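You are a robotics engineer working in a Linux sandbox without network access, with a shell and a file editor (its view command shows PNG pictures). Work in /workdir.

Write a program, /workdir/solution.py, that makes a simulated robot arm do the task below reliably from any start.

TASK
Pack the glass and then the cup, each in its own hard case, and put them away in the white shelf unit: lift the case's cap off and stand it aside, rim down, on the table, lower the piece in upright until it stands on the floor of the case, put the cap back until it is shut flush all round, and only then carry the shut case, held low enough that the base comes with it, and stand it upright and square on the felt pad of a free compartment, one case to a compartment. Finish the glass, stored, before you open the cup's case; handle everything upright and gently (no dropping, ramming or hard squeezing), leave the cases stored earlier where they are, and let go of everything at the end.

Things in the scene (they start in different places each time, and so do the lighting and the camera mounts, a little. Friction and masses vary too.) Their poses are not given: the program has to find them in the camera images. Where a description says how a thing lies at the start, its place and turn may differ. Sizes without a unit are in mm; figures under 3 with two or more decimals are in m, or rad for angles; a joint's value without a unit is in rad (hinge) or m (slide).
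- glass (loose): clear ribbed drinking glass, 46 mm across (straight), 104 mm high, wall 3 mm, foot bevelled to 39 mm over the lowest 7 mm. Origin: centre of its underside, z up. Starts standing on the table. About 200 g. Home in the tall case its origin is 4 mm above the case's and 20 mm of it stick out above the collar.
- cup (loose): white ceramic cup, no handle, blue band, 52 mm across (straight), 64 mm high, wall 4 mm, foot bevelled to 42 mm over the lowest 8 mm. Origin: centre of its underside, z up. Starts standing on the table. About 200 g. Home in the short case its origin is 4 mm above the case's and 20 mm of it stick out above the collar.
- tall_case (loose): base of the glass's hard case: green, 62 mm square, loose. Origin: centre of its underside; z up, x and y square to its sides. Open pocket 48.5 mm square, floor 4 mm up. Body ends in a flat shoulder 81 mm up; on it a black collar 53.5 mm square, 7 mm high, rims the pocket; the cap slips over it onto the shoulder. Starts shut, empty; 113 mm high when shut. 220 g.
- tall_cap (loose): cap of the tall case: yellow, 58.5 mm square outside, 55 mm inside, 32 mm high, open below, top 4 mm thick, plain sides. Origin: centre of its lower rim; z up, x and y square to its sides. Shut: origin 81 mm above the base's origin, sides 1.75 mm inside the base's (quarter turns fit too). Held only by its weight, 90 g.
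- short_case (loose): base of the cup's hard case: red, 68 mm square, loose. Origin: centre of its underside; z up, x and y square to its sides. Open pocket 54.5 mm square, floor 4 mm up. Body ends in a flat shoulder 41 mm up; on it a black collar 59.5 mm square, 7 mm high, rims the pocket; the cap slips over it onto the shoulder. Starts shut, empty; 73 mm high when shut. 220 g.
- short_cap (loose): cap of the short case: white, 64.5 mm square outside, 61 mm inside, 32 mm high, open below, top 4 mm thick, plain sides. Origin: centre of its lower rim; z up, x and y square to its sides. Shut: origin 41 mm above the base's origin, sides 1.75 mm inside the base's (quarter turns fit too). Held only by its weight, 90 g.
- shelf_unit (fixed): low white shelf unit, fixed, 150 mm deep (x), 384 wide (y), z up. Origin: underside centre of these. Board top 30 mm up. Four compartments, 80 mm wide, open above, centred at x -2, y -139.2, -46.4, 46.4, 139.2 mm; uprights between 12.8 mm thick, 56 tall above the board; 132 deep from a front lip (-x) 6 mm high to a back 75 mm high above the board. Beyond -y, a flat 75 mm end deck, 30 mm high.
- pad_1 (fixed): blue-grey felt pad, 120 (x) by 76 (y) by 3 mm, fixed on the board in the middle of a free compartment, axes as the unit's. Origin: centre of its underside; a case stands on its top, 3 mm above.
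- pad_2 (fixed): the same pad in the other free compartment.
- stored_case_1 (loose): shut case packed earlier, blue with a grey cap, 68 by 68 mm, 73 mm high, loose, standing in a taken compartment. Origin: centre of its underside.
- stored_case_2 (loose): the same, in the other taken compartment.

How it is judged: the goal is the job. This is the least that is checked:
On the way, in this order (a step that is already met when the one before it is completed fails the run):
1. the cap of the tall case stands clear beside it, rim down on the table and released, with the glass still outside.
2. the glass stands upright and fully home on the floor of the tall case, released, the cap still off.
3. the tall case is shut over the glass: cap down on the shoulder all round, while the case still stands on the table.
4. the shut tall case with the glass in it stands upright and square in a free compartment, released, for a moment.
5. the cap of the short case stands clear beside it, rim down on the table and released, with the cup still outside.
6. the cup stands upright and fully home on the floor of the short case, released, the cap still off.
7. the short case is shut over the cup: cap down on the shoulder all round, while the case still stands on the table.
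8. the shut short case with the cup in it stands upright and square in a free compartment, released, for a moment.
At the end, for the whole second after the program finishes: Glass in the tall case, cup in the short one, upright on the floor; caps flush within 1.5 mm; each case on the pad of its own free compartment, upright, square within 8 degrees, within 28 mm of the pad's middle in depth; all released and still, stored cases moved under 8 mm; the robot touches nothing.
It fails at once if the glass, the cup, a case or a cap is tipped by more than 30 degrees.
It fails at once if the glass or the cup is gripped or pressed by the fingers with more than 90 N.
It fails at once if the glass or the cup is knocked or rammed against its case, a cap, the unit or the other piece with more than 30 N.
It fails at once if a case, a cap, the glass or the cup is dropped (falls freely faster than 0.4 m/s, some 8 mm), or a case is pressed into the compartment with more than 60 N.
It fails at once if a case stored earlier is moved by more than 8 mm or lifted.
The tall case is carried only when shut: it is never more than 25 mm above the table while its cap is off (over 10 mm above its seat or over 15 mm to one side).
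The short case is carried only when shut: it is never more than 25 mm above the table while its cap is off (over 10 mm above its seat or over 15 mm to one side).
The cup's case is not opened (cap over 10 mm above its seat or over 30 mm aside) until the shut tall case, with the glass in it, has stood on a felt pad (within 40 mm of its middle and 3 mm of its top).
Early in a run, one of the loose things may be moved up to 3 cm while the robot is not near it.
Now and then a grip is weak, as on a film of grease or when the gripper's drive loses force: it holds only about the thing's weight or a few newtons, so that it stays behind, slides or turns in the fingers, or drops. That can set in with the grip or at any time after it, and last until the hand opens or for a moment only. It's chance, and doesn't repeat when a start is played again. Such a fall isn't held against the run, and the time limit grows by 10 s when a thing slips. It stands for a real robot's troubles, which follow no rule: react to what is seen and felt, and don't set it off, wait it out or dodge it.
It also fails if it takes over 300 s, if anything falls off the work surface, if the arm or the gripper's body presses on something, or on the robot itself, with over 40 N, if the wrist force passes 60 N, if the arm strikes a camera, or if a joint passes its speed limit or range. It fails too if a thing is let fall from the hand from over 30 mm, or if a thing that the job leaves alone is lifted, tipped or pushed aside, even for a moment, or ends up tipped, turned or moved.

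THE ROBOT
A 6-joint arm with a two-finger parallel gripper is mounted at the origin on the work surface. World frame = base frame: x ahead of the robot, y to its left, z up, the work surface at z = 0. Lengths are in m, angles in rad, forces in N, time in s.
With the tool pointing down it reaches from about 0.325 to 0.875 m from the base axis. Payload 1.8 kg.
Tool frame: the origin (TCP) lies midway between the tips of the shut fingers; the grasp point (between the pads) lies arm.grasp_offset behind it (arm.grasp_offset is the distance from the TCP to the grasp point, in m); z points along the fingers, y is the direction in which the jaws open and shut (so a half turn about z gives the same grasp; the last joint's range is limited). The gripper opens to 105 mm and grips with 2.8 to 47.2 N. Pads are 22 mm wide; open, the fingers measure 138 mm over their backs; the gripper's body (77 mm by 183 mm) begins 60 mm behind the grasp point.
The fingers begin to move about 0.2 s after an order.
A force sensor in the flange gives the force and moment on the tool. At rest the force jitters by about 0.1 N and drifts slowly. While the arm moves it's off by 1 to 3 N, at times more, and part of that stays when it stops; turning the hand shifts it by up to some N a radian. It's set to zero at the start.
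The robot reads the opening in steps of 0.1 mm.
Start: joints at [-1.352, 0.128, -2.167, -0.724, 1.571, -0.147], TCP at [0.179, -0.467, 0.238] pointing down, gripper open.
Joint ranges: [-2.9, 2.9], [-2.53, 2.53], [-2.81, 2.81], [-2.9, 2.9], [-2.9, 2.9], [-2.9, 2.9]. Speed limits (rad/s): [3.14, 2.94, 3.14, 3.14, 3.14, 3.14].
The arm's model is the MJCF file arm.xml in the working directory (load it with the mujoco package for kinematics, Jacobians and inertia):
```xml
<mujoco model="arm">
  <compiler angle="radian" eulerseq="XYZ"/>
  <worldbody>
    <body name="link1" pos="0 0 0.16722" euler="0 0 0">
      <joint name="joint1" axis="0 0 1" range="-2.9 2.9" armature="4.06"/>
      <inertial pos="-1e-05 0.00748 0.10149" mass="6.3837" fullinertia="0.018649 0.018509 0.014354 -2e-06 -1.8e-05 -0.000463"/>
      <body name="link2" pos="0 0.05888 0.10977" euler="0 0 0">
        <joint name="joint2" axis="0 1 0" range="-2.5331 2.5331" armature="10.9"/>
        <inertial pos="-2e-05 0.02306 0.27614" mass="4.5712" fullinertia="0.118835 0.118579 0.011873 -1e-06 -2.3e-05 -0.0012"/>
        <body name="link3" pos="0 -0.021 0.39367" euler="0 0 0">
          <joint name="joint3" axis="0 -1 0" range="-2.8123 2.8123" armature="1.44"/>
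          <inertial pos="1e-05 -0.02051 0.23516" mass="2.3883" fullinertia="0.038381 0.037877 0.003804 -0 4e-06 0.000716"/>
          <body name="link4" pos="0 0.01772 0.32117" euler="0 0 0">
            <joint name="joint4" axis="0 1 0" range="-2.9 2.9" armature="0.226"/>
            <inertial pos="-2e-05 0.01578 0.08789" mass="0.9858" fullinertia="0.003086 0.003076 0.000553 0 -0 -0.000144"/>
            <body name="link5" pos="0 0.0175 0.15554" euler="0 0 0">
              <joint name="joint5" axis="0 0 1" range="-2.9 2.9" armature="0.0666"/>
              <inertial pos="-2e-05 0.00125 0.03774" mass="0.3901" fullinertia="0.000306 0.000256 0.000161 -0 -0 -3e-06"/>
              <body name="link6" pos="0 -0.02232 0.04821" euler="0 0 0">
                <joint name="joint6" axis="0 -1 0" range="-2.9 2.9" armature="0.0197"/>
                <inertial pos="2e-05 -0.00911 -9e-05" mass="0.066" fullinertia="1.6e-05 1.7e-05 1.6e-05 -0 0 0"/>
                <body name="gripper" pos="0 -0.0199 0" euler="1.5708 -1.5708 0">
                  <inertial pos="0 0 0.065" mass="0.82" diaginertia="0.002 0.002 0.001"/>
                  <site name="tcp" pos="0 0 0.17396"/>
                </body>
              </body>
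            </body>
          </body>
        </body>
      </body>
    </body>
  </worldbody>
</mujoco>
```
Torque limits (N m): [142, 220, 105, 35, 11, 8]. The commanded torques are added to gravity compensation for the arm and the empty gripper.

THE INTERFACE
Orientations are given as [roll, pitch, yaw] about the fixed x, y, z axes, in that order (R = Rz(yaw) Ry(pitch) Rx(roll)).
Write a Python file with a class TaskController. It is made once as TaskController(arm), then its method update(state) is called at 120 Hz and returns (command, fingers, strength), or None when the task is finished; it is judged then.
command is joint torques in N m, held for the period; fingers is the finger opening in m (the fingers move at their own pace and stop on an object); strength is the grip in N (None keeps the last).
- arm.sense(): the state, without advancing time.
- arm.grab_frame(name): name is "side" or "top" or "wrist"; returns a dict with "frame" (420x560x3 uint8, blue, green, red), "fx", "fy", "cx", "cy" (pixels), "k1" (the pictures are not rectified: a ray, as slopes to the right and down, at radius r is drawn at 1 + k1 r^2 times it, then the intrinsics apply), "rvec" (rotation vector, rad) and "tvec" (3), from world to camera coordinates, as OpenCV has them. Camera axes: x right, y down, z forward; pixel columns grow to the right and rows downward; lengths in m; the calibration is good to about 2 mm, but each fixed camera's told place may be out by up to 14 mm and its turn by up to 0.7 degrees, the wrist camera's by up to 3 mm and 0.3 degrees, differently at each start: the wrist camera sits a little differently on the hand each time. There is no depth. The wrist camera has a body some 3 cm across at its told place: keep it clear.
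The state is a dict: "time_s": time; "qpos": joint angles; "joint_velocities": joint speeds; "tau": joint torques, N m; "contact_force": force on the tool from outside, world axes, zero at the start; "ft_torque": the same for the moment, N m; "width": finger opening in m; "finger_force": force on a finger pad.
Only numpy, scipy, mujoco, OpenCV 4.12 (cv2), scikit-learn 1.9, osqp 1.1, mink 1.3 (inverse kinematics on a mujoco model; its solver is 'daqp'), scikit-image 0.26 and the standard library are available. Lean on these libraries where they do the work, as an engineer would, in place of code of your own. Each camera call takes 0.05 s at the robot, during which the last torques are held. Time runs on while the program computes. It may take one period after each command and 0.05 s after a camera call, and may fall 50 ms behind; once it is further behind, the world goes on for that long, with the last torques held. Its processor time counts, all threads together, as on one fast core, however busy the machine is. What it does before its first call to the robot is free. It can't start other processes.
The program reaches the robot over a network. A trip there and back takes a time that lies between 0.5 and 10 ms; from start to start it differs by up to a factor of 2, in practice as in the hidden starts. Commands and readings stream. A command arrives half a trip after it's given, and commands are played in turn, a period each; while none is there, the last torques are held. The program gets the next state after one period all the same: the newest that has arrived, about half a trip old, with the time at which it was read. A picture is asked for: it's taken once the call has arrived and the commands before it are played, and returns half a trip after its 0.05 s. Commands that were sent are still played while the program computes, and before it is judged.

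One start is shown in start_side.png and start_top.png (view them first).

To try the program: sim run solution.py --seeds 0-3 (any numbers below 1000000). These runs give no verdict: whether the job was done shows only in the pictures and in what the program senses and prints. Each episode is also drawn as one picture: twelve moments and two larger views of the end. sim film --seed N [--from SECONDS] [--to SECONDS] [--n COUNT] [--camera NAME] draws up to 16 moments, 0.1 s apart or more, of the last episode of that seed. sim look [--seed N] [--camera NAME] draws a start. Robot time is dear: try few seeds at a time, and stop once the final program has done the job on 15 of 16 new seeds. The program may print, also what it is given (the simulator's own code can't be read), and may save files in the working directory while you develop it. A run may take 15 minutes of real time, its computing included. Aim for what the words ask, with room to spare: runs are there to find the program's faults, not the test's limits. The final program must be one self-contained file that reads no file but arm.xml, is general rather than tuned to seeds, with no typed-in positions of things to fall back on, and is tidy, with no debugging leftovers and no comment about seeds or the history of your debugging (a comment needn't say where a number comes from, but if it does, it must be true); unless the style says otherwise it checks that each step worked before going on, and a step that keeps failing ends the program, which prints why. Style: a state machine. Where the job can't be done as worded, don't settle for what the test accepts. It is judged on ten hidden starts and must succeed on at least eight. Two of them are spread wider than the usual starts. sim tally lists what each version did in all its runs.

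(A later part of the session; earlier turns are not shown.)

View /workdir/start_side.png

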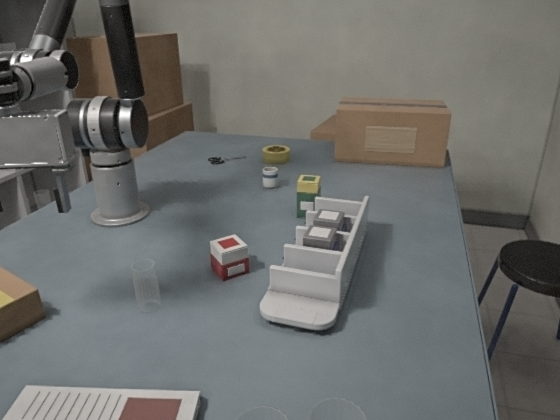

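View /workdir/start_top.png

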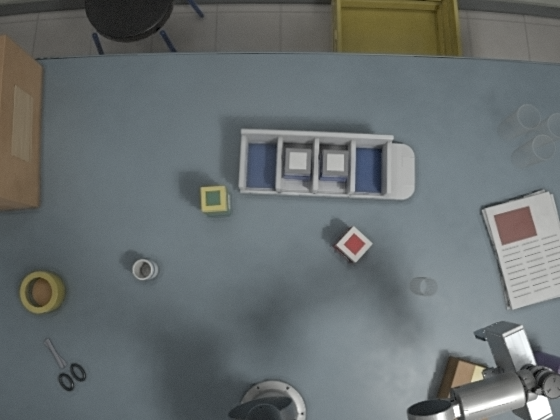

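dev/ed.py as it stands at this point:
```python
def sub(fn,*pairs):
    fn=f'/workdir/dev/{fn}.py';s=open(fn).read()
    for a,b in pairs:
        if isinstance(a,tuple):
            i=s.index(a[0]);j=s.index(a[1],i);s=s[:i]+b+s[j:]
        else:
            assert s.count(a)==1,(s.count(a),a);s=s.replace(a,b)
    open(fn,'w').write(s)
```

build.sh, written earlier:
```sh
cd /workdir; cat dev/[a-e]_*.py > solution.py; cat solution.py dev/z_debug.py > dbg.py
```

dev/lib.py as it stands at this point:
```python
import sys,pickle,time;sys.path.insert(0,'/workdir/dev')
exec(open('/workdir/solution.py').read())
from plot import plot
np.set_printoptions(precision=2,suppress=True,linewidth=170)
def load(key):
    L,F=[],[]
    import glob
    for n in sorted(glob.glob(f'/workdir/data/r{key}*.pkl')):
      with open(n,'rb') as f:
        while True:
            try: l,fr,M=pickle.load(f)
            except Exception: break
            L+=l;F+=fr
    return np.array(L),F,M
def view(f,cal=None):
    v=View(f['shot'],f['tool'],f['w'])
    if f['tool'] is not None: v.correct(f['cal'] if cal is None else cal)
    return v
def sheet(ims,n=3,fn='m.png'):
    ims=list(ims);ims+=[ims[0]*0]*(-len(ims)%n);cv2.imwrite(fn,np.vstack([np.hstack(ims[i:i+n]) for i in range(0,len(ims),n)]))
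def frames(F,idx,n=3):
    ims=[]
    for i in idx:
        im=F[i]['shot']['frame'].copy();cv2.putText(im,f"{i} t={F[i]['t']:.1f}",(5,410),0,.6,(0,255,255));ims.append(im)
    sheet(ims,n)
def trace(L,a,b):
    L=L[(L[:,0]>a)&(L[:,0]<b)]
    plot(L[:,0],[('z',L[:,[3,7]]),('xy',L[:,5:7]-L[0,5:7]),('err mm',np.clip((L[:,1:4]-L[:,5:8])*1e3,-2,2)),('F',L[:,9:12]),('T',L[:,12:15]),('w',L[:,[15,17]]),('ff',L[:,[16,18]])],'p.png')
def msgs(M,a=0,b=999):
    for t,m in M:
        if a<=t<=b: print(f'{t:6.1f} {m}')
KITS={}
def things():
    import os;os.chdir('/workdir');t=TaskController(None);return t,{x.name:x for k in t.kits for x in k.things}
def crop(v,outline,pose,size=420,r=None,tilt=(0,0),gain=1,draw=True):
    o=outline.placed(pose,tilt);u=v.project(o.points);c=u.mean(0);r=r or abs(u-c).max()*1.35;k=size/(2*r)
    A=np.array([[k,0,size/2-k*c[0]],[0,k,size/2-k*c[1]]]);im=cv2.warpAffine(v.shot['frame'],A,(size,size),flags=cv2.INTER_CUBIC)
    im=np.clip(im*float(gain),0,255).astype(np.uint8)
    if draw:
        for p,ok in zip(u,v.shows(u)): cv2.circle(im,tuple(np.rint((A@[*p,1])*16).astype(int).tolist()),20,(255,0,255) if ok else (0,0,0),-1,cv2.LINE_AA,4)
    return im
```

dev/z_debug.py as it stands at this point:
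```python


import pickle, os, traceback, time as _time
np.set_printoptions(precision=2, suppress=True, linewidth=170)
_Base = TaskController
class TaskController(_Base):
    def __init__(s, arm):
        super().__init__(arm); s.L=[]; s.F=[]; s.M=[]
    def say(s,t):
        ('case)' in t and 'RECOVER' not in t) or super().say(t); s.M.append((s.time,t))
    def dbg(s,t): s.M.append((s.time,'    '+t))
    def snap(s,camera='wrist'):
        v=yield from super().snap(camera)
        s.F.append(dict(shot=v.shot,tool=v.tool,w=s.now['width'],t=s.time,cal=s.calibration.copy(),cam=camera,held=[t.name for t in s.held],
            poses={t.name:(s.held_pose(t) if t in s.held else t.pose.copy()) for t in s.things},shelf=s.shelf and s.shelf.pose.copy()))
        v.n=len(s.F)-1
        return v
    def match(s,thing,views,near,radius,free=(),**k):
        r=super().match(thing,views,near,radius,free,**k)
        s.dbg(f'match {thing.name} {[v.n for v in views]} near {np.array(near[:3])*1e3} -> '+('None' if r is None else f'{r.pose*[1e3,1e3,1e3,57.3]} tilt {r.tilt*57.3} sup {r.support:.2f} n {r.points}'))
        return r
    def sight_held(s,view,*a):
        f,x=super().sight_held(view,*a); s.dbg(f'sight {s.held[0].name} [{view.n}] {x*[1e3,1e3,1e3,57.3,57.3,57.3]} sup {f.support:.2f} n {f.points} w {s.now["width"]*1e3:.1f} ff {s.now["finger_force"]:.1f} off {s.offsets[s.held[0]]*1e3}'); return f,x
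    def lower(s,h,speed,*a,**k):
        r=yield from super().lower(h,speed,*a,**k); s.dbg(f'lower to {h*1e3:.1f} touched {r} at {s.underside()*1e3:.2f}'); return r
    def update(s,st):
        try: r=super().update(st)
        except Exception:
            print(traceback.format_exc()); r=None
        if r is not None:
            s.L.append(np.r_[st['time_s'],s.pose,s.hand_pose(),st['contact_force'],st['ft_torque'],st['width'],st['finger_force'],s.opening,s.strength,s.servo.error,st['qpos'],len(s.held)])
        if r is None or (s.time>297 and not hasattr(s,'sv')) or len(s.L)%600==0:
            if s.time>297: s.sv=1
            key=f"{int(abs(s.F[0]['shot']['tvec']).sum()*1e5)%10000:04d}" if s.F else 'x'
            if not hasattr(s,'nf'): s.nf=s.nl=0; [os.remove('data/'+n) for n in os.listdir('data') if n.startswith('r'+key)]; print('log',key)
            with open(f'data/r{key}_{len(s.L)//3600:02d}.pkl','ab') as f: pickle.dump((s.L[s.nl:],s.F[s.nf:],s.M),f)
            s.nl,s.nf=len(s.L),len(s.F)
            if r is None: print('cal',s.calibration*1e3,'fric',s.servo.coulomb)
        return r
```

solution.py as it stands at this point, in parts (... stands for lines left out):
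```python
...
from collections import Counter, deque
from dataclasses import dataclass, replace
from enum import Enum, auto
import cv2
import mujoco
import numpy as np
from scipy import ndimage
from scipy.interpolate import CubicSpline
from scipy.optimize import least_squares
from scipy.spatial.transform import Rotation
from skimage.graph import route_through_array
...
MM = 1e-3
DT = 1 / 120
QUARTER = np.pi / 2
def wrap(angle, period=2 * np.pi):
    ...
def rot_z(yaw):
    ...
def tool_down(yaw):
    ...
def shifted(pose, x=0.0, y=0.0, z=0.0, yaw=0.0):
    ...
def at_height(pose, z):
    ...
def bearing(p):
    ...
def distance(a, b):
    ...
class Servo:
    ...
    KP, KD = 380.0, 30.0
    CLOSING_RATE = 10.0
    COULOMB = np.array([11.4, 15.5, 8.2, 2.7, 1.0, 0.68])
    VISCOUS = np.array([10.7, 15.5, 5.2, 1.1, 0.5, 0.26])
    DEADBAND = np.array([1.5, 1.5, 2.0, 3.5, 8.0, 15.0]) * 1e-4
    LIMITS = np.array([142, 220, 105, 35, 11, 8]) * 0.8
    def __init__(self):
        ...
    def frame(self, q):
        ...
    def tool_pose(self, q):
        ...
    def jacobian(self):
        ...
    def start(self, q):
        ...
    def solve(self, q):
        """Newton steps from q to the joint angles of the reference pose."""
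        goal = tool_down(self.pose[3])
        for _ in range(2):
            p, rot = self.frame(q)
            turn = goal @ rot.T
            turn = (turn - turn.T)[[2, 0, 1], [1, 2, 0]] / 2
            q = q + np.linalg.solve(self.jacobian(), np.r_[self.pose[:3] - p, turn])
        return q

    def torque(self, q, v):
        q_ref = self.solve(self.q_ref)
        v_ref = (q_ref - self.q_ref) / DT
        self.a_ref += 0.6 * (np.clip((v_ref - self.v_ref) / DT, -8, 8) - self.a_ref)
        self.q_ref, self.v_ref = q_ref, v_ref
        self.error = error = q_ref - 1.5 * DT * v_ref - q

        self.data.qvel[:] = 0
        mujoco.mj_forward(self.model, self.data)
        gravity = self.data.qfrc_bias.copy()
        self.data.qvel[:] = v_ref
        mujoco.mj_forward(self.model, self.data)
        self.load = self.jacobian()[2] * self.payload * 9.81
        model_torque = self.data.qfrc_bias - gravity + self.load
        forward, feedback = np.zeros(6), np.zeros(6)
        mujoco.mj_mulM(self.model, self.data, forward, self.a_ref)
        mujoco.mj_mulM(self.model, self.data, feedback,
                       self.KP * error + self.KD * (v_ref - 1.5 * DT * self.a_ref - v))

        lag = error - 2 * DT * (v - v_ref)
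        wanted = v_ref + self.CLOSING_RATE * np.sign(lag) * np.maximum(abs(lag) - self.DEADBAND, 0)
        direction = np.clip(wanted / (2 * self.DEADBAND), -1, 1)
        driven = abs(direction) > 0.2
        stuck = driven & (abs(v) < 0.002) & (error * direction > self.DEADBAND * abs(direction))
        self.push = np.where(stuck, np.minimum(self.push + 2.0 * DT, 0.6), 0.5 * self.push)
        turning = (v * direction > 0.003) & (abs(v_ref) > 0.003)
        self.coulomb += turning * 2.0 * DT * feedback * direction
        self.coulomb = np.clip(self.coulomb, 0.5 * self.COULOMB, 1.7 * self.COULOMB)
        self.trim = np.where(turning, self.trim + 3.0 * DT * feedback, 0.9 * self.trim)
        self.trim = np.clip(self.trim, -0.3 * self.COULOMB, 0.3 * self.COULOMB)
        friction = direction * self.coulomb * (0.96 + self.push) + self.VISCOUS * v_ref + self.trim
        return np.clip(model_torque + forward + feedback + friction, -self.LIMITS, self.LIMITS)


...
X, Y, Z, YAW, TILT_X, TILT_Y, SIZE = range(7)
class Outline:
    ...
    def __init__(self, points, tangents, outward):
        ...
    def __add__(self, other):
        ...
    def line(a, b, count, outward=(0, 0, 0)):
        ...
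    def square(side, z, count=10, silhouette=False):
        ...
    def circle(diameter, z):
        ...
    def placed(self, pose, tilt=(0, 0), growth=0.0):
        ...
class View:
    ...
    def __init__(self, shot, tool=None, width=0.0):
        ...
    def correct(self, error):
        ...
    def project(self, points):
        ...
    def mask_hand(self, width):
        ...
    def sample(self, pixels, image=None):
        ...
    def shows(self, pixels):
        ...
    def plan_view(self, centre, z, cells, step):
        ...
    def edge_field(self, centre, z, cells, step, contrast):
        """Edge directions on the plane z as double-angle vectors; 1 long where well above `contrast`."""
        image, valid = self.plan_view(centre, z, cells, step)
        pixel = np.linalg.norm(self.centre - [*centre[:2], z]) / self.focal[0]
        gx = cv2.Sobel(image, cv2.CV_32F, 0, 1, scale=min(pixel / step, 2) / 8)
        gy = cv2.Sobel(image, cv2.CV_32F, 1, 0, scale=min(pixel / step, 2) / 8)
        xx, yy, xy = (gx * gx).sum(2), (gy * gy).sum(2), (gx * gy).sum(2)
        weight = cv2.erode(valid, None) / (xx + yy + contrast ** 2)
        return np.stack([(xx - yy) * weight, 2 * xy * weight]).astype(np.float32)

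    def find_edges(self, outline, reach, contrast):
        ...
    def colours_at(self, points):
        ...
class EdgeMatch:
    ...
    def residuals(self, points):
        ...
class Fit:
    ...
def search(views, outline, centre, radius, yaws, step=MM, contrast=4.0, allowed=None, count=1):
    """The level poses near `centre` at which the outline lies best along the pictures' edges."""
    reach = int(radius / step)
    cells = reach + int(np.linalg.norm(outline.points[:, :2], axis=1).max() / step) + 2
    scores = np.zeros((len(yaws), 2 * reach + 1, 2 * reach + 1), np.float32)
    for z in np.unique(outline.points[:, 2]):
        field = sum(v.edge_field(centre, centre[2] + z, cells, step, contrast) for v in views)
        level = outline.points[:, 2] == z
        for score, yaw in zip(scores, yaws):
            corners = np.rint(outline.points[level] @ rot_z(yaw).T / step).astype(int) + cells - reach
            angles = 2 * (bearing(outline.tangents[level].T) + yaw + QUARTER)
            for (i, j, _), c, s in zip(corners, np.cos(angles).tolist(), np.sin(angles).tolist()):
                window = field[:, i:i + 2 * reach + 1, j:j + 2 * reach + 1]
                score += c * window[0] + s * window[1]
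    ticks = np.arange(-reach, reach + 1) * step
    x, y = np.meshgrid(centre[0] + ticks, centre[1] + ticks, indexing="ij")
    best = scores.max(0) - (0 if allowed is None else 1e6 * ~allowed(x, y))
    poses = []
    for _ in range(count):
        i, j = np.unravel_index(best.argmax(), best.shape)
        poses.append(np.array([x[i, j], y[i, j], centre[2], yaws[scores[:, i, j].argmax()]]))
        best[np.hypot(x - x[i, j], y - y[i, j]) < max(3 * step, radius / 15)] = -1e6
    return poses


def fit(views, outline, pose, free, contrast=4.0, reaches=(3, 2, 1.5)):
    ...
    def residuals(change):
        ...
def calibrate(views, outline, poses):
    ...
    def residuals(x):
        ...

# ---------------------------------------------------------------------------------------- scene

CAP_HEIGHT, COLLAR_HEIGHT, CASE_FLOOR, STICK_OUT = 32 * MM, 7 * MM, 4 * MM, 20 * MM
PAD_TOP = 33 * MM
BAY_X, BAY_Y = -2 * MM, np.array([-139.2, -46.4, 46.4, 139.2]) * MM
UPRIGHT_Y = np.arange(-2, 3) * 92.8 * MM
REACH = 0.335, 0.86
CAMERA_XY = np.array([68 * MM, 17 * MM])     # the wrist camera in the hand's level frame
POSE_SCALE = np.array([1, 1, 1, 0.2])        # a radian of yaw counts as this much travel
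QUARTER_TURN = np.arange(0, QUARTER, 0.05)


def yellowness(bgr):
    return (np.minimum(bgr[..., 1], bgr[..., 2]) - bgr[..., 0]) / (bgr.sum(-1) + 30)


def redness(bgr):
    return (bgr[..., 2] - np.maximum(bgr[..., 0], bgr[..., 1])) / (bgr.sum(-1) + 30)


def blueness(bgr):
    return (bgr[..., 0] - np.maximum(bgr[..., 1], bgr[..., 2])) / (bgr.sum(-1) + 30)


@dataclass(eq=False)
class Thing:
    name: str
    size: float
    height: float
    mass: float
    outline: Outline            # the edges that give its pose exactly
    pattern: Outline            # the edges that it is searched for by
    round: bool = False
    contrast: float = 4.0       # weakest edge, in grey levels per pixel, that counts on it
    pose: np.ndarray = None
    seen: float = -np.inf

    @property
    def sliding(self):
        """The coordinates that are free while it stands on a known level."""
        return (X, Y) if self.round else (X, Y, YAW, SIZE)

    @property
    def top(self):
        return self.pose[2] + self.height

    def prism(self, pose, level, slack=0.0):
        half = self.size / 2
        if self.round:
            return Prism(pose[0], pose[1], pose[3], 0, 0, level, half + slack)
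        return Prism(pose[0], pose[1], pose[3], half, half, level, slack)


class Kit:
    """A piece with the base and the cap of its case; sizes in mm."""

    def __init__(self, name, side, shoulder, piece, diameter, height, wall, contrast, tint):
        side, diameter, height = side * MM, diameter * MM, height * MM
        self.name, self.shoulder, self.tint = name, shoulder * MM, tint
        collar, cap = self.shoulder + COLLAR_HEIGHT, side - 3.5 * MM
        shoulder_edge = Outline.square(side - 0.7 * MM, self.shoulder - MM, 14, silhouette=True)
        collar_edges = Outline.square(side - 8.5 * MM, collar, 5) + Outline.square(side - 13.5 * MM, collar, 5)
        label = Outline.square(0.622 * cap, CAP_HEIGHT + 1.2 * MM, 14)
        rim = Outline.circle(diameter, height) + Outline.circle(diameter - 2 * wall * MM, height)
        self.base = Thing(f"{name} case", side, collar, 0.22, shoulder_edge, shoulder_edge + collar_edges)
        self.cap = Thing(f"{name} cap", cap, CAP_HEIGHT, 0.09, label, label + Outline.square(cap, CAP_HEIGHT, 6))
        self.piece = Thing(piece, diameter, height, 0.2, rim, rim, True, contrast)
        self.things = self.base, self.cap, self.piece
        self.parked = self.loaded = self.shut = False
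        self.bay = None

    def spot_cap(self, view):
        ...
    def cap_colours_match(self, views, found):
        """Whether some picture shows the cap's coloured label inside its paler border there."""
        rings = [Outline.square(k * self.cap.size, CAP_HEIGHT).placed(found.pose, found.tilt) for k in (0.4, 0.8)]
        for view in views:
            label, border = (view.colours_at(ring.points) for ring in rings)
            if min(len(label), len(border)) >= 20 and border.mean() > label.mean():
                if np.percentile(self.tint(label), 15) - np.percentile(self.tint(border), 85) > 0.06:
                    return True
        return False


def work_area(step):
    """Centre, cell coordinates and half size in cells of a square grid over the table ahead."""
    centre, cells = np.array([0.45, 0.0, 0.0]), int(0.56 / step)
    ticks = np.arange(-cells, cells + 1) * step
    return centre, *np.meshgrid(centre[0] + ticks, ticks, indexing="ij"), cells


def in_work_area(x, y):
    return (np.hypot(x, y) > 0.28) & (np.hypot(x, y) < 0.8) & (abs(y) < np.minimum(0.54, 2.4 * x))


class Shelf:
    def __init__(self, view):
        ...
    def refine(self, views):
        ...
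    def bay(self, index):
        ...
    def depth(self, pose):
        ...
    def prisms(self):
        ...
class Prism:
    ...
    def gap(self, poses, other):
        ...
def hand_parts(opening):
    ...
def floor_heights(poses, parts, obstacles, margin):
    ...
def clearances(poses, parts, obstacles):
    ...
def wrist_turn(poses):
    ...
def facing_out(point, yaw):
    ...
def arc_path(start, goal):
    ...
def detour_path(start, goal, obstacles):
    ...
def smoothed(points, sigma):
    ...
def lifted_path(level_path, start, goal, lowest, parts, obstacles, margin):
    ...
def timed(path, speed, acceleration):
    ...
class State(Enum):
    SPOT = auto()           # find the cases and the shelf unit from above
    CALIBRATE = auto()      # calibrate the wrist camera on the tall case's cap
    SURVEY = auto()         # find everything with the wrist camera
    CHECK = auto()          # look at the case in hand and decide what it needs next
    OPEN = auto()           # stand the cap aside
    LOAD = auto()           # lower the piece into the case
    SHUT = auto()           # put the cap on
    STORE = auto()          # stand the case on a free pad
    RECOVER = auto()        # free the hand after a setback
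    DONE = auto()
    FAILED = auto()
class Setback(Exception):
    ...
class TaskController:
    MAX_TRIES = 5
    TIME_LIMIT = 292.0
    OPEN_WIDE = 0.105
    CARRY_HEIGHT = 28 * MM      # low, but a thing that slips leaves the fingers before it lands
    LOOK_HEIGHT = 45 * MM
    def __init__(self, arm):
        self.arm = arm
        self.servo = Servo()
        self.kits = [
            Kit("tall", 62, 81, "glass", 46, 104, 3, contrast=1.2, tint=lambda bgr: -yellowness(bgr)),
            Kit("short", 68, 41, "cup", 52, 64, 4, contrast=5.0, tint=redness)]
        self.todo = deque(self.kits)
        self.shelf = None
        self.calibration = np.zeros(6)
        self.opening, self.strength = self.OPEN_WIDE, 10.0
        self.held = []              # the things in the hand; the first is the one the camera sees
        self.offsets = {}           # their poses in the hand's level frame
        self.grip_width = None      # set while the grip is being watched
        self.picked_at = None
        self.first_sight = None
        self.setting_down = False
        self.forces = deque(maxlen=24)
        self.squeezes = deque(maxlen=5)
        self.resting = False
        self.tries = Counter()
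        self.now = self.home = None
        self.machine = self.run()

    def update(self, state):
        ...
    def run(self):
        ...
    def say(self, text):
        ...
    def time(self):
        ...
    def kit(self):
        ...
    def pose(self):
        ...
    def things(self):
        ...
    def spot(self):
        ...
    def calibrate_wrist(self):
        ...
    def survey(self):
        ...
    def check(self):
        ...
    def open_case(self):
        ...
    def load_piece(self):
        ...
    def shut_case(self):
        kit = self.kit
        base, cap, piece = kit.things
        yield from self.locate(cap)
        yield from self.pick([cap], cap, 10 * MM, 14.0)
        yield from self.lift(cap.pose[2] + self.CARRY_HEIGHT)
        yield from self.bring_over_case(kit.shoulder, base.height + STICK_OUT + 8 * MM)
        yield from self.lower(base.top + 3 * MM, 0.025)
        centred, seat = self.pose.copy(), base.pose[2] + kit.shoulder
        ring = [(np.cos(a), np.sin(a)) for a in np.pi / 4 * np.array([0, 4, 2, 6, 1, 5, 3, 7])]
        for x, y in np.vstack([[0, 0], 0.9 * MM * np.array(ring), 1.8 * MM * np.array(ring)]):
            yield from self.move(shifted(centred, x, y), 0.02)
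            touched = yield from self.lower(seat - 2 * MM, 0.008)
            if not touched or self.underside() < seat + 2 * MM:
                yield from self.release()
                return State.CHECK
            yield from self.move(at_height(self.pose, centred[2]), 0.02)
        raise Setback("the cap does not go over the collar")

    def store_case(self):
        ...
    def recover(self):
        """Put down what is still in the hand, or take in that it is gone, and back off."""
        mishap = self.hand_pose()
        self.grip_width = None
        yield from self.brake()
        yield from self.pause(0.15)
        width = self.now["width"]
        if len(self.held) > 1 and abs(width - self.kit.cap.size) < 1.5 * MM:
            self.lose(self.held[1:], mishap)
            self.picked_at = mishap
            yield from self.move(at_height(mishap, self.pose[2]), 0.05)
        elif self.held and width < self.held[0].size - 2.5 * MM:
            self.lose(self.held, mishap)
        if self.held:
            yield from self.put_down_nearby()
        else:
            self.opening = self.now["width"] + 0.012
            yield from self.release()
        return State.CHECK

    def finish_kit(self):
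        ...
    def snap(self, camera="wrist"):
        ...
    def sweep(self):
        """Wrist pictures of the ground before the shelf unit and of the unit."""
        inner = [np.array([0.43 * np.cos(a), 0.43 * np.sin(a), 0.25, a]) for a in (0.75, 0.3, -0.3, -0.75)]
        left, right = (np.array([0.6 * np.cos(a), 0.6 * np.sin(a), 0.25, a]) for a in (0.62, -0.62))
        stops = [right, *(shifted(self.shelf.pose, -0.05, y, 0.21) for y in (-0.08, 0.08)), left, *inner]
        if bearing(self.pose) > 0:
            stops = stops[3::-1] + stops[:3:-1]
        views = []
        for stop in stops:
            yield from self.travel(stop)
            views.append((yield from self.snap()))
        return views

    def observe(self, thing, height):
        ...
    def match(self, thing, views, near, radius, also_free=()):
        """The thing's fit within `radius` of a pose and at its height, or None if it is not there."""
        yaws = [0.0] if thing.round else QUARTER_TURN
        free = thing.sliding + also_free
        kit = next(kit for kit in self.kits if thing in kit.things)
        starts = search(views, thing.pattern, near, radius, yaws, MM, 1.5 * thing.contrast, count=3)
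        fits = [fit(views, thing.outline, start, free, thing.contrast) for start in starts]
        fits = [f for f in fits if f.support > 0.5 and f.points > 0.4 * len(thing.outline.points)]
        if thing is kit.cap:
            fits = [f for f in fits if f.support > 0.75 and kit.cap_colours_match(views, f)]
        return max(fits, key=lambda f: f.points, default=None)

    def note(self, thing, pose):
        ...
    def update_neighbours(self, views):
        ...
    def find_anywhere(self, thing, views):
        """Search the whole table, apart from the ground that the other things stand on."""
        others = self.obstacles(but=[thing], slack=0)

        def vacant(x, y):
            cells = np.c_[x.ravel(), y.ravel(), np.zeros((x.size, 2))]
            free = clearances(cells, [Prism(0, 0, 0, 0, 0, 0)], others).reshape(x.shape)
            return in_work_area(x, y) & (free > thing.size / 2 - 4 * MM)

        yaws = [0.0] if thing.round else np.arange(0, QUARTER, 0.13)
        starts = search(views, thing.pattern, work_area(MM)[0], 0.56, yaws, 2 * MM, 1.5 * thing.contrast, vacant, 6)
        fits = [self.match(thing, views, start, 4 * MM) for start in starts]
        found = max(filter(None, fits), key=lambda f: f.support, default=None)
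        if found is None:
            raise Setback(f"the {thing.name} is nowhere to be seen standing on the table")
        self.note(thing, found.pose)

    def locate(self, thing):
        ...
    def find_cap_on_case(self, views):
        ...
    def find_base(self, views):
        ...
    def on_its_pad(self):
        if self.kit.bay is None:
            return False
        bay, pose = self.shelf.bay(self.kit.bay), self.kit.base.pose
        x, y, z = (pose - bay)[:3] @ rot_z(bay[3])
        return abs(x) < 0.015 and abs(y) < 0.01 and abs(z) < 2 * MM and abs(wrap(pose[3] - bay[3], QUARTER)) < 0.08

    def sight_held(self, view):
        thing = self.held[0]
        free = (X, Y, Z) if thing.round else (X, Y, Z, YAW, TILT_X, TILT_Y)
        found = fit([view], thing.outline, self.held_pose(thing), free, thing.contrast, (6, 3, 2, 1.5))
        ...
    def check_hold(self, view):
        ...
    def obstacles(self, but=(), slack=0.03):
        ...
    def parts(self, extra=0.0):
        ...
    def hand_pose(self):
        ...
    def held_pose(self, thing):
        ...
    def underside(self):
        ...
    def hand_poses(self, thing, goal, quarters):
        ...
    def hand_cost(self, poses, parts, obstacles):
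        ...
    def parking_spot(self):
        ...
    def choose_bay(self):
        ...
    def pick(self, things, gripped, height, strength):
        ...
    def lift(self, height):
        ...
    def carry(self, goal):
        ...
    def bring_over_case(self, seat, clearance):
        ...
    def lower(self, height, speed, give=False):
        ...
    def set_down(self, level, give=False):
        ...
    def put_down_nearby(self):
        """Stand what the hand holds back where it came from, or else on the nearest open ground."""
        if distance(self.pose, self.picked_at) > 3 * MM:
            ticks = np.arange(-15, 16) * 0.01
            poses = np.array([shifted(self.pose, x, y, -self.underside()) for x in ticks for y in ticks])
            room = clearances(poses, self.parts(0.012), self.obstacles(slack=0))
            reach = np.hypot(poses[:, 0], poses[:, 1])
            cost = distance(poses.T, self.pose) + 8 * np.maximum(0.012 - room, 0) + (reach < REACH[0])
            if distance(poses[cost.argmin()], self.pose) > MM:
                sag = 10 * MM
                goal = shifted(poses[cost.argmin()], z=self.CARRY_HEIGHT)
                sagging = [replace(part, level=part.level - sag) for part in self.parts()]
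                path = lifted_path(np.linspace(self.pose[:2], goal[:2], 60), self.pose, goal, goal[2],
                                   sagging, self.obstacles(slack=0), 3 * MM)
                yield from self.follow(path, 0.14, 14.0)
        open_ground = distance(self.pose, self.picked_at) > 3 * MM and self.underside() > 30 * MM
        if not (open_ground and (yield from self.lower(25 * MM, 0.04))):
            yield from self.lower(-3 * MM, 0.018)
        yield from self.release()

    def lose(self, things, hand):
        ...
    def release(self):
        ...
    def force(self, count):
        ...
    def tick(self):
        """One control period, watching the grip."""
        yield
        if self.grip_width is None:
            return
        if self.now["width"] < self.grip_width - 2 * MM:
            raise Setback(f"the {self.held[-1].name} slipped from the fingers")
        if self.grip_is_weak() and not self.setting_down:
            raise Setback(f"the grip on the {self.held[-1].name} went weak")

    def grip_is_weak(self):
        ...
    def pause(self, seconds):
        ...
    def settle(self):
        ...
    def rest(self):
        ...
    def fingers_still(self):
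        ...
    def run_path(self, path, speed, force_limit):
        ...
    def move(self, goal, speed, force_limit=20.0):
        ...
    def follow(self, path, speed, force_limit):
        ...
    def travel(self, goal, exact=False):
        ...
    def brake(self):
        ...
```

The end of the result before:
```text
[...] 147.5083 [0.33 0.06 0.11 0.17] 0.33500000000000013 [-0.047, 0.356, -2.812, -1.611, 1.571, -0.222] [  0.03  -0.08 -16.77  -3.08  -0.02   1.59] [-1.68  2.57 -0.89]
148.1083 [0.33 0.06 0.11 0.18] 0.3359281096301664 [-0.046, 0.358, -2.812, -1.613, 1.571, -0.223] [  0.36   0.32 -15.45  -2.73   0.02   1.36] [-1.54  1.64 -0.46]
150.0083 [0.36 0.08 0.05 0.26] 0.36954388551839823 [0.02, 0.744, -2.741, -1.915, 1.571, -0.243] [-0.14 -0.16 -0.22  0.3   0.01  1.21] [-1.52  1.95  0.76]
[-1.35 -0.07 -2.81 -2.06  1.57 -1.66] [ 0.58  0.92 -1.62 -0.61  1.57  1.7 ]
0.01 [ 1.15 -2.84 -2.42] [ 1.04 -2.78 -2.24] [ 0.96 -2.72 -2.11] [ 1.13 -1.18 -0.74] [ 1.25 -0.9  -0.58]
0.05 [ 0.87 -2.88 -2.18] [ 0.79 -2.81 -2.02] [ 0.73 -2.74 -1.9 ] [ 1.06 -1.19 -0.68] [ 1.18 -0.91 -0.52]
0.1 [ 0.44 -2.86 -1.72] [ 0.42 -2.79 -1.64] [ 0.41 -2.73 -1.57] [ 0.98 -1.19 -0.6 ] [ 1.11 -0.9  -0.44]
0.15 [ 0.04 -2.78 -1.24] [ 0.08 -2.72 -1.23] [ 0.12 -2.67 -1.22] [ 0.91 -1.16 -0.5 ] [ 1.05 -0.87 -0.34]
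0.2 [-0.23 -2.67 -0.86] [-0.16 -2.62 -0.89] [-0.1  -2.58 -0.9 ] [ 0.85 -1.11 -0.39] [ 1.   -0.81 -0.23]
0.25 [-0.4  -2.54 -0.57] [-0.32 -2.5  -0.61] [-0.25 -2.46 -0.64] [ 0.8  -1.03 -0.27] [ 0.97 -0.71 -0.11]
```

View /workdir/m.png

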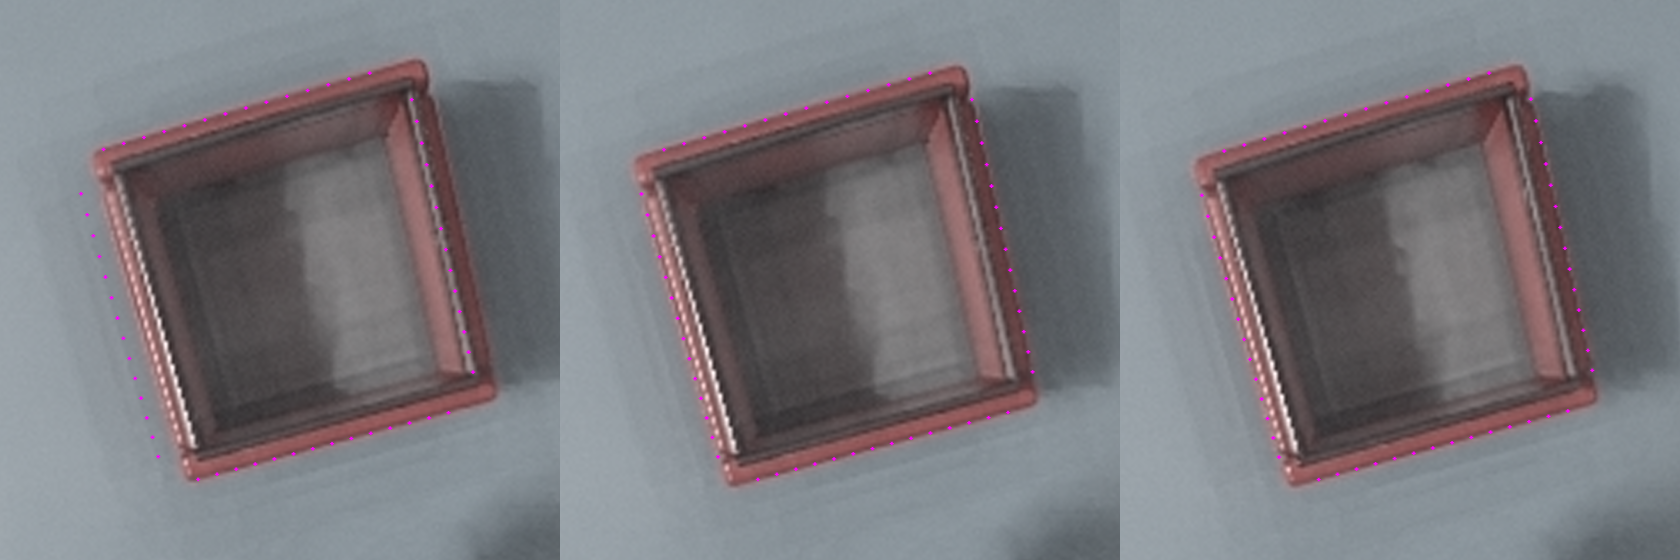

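```bash
cd /workdir; python - <<'E'
import sys;sys.path.insert(0,'/workdir/dev')
from ed import sub
sub('b_servo',("        return q\n\n    def torque","        return np.clip(q, *(self.model.jnt_range + [0.012, -0.012]).T)\n\n    def torque"),
("joint angles of the reference pose.","joint angles of the reference pose, kept off the joints' stops."))
sub('c_vision',
("        weight = cv2.erode(valid, None) / (xx + yy + contrast ** 2)\n        return np.stack([(xx - yy) * weight, 2 * xy * weight]).astype(np.float32)",
 "        valid = cv2.erode(valid, None)\n        weight = valid / (xx + yy + contrast ** 2)\n        return np.stack([(xx - yy) * weight, 2 * xy * weight, valid]).astype(np.float32)"),
('''"""Edge directions on the plane z as double-angle vectors; 1 long where well above `contrast`."""''','''"""Three maps of the plane z: the edges' directions as double-angle vectors, 1 long where
        the edge is well above `contrast`, and whether the picture shows the place at all."""'''),
("        level = outline.points[:, 2] == z\n","        field = field[:2] / np.maximum(field[2], 1) ** 0.75\n        level = outline.points[:, 2] == z\n"),
)
sub('d_scene',("REACH = 0.335, 0.86","REACH = 0.365, 0.84     # from the arm's base axis; further in, low down, the elbow meets its stop"),
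("def blueness","""def greenness(bgr):
    return (bgr[..., 1] - (bgr[..., 0] + bgr[..., 2]) / 2) / (bgr.sum(-1) + 30)


def blueness"""),
("    round: bool = False\n","    sliding: tuple              # what a fit varies while it stands on a known level\n    round: bool = False\n"),
(("    @property\n    def sliding","    @property\n    def top"),""),
("0.22, shoulder_edge, shoulder_edge + collar_edges)","0.22, shoulder_edge, shoulder_edge + collar_edges,\n                          (X, Y, YAW))"),
("Outline.square(cap, CAP_HEIGHT, 6))","Outline.square(cap, CAP_HEIGHT, 6),\n                         (X, Y, YAW, SIZE))"),
("rim, rim, True,","rim, rim, (X, Y), True,"),
('''    """A piece with the base and the cap of its case; sizes in mm."""''','''    """A piece with the base and the cap of its case, given in mm.

    `tint` measures the colour that the cap's label has and its border lacks, `base_tint` the base's.
    """'''),
("contrast, tint):","contrast, tint, base_tint):"),
("self.name, self.shoulder, self.tint = name, shoulder * MM, tint","self.name, self.shoulder, self.tint, self.base_tint = name, shoulder * MM, tint, base_tint"),
("        return False\n\n\ndef work_area",'''        return False

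    def base_colour_step(self, views, found):
        """How much more of the base's colour there is just inside a fitted outline than just outside."""
        rings = [Outline.square(self.base.size + d, self.shoulder).placed(found.pose) for d in (-4 * MM, 4 * MM)]
        inside, outside = (np.concatenate([view.colours_at(ring.points) for view in views]) for ring in rings)
        return self.base_tint(inside).mean() - self.base_tint(outside).mean()


def work_area'''),
("int(0.56 / step)","int(0.64 / step)"),("(np.hypot(x, y) < 0.8) & (abs(y) < np.minimum(0.54, 2.4 * x))","(np.hypot(x, y) < REACH[1]) & (abs(y) < np.minimum(0.6, 2.6 * x))"),
)
sub('e_task',
("""contrast=1.2, tint=lambda bgr: -yellowness(bgr)),""","""1.2, lambda bgr: -yellowness(bgr), greenness),"""),("contrast=5.0, tint=redness)","5.0, redness, redness)"),
("1.5 * thing.contrast, count=3)","1.5 * thing.contrast,\n                       count=6 if thing is kit.base else 3)"),
("        return max(fits, key=lambda f: f.points, default=None)\n\n    def note","        if thing is kit.base:\n            return max(fits, key=lambda f: kit.base_colour_step(views, f), default=None)\n        return max(fits, key=lambda f: f.points, default=None)\n\n    def note"),
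("work_area(MM)[0], 0.56, yaws, 2 * MM, 1.5 * thing.contrast, vacant, 6)","work_area(0.1)[0], 0.6, yaws, 2 * MM, 1.5 * thing.contrast, vacant, 10)"),
("for a in (0.62, -0.62))","for a in (0.72, -0.72))"),
("self.grip_width - 2 * MM","self.grip_width - 2.5 * MM"),("width < self.held[0].size - 2.5 * MM","width < self.held[0].size - 3.5 * MM"),
(("        open_ground = distance","        yield from self.release()\n\n    def lose"),'''        below = floor_heights(self.pose, self.parts(), self.obstacles(slack=0), 0)[0]
        drop = self.pose[2] - below - 22 * MM
        if drop < 0 or not (yield from self.lower(self.underside() - drop, 0.04)):
            yield from self.lower(-3 * MM, 0.012)
'''),
)
E
sh dev/build.sh; cat > dev/t4.py <<'E'
exec(open('dev/lib.py').read())
import glob,os
keys=sys.argv[1:] or sorted({os.path.basename(n)[1:5] for n in glob.glob('data/r*')})
for key in keys:
  L,F,M=load(key);T,th=things();T.now={'time_s':0}
  t0=[t for t,m in M if m.startswith('SURVEY')][0];t1=[t for t,m in M if t>t0 and not m.startswith(' ')][0]
  V=[view(f) for f in F if t0<f['t']<=t1];T.shelf=Shelf(view(F[0]));sup=T.shelf.refine(V)
  for k in T.kits:
    k.cap.pose=T.match(k.cap,V,[f for f in F if f['t']>t0][0]['poses'][k.cap.name],.06).pose;k.base.pose=at_height(k.cap.pose,0)
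  out=[];om=TaskController.match
  def mm(s,thing,views,near,radius,*a):
    r=om(s,thing,views,near,radius,*a);f=fit(views,thing.outline,near,(X,Y),thing.contrast);out.append(f'{r.support:.2f}*' if r else f'{f.support:.2f}');return r
  T.match=mm.__get__(T);print(key,'shelf %.2f'%sup,T.shelf.pose*1e3)
  for k in T.kits[::-1]:
    out.clear();t=time.time()
    try:T.find_anywhere(k.piece,V);print('  ',k.piece.name,k.piece.pose[:2]*1e3,*out,'%.2fs'%(time.time()-t))
    except Setback as e:print(e,out)
  del T.match
  for k in T.kits:
    ts=[t for t,m in M if 'match '+k.base.name in m];R=[]
    for f in F:
      if any(0<=t-f['t']<1.1 for t in ts) and f['cam']=='wrist':
        v=view(f);p=f['poses'][k.base.name]
        if distance(v.centre,p)<.025:
          r=T.match(k.base,[v],p,.045);R.append(np.r_[r.pose[:2]*1e3,r.pose[3]%QUARTER*57.3,r.support] if r else [np.nan]*4)
    if R:R=np.array(R);print('  ',k.base.name,len(R),'dev',abs(R-np.nanmedian(R,0)).max(0)[:3],'minsup %.2f'%R[:,3].min())
E
python dev/t4.py
```

```text
0972 shelf 0.67 [658.86  86.67   0.    19.23]
   cup [509.05  20.1 ] 0.93* 0.23 0.76* 0.14 0.38 0.15 0.44 0.13 0.20 0.21 2.60s
   glass [301.48 270.96] 0.42 0.81* 0.41 0.38 0.35 0.23 0.38 0.22 0.33 0.20 2.51s
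   tall case 2 dev [0.01 0.01 0.1 ] minsup 0.93
   short case 4 dev [0.09 0.11 0.46] minsup 0.80
1495 shelf 0.56 [675.16   1.29   0.    66.54]
   cup [ 535.66 -100.13] 0.95* 0.26 0.18 0.22 0.11 0.33 0.18 0.16 0.22 0.00 2.66s
   glass [ 354.34 -242.17] 0.92* 0.48 0.34 0.34 0.26 0.21 0.31 0.38 0.27 0.42 3.25s
   tall case 4 dev [0.22 0.14 0.41] minsup 0.54
   short case 9 dev [0.18 0.3  0.34] minsup 0.73
2870 shelf 0.66 [647.41 -88.19   0.   -29.94]
   cup [503.05 -67.85] 0.89* 0.38 0.10 0.15 0.24 0.27 0.22 0.17 0.23 0.19 3.28s
   glass [ 423.79 -278.44] 0.81* 0.41 0.52* 0.41 0.29 0.26 0.25 0.24 0.23 0.35 3.30s
   tall case 5 dev [0.12 0.09 0.14] minsup 0.93
   short case 5 dev [0.02 0.1  0.21] minsup 0.75
2934 shelf 0.68 [692.62 -23.41   0.   -80.39]
   cup [492.88 149.53] 0.92* 0.36 0.24 0.10 0.19 0.31 0.09 0.10 0.16 0.11 2.71s
   glass [472.84 368.84] 0.80* 0.52* 0.29 0.32 0.24 0.36 0.33 0.22 0.19 0.42 3.04s
   tall case 4 dev [0.13 0.1  0.23] minsup 0.91
   short case 4 dev [0.16 0.07 0.22] minsup 0.80
4146 shelf 0.58 [584.97 142.14   0.    72.2 ]
   cup [452.01 155.93] 0.96* 0.30 0.11 0.30 0.23 0.22 0.14 0.05 0.18 0.24 2.89s
   glass [352.67 268.97] 0.93* 0.38 0.52* 0.31 0.39 0.39 0.28 0.35 0.32 0.22 2.71s
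   tall case 4 dev [0.32 0.09 0.32] minsup 0.68
   short case 4 dev [0.12 0.07 0.12] minsup 0.84
8009 shelf 0.65 [619.56 -57.01   0.   -66.17]
   cup [490.4  189.35] 0.97* 0.25 0.27 0.10 0.32 0.34 0.11 0.18 0.09 0.20 2.77s
   glass [421.02 467.7 ] 0.56* 0.95* 0.38 0.36 0.25 0.35 0.28 0.26 0.34 0.16 2.62s
8016 shelf 0.60 [562.73  82.43   0.   -51.31]
   cup [ 485.28 -264.41] 0.97* 0.21 0.08 0.38 0.13 0.13 0.19 0.08 0.25 0.11 2.25s
   glass [ 422.1  -237.39] 0.40 0.42 0.91* 0.39 0.21 0.35 0.33 0.40 0.37 0.28 1.93s
   tall case 4 dev [0.12 0.24 0.39] minsup 0.71
   short case 4 dev [0.04 0.08 0.19] minsup 0.66
8511 shelf 0.62 [ 649.73 -102.      0.   -101.04]
   cup [423.13 314.44] 0.97* 0.38 0.25 0.10 0.19 0.31 0.31 0.17 0.14 0.32 2.70s
   glass [ 323.54 -327.67] 0.82* 0.42 0.37 0.26 0.34 0.38 0.23 0.38 0.23 0.39 2.64s
   tall case 4 dev [0.07 0.02 0.14] minsup 0.95
   short case 4 dev [0.43 0.25 0.13] minsup 0.86
```

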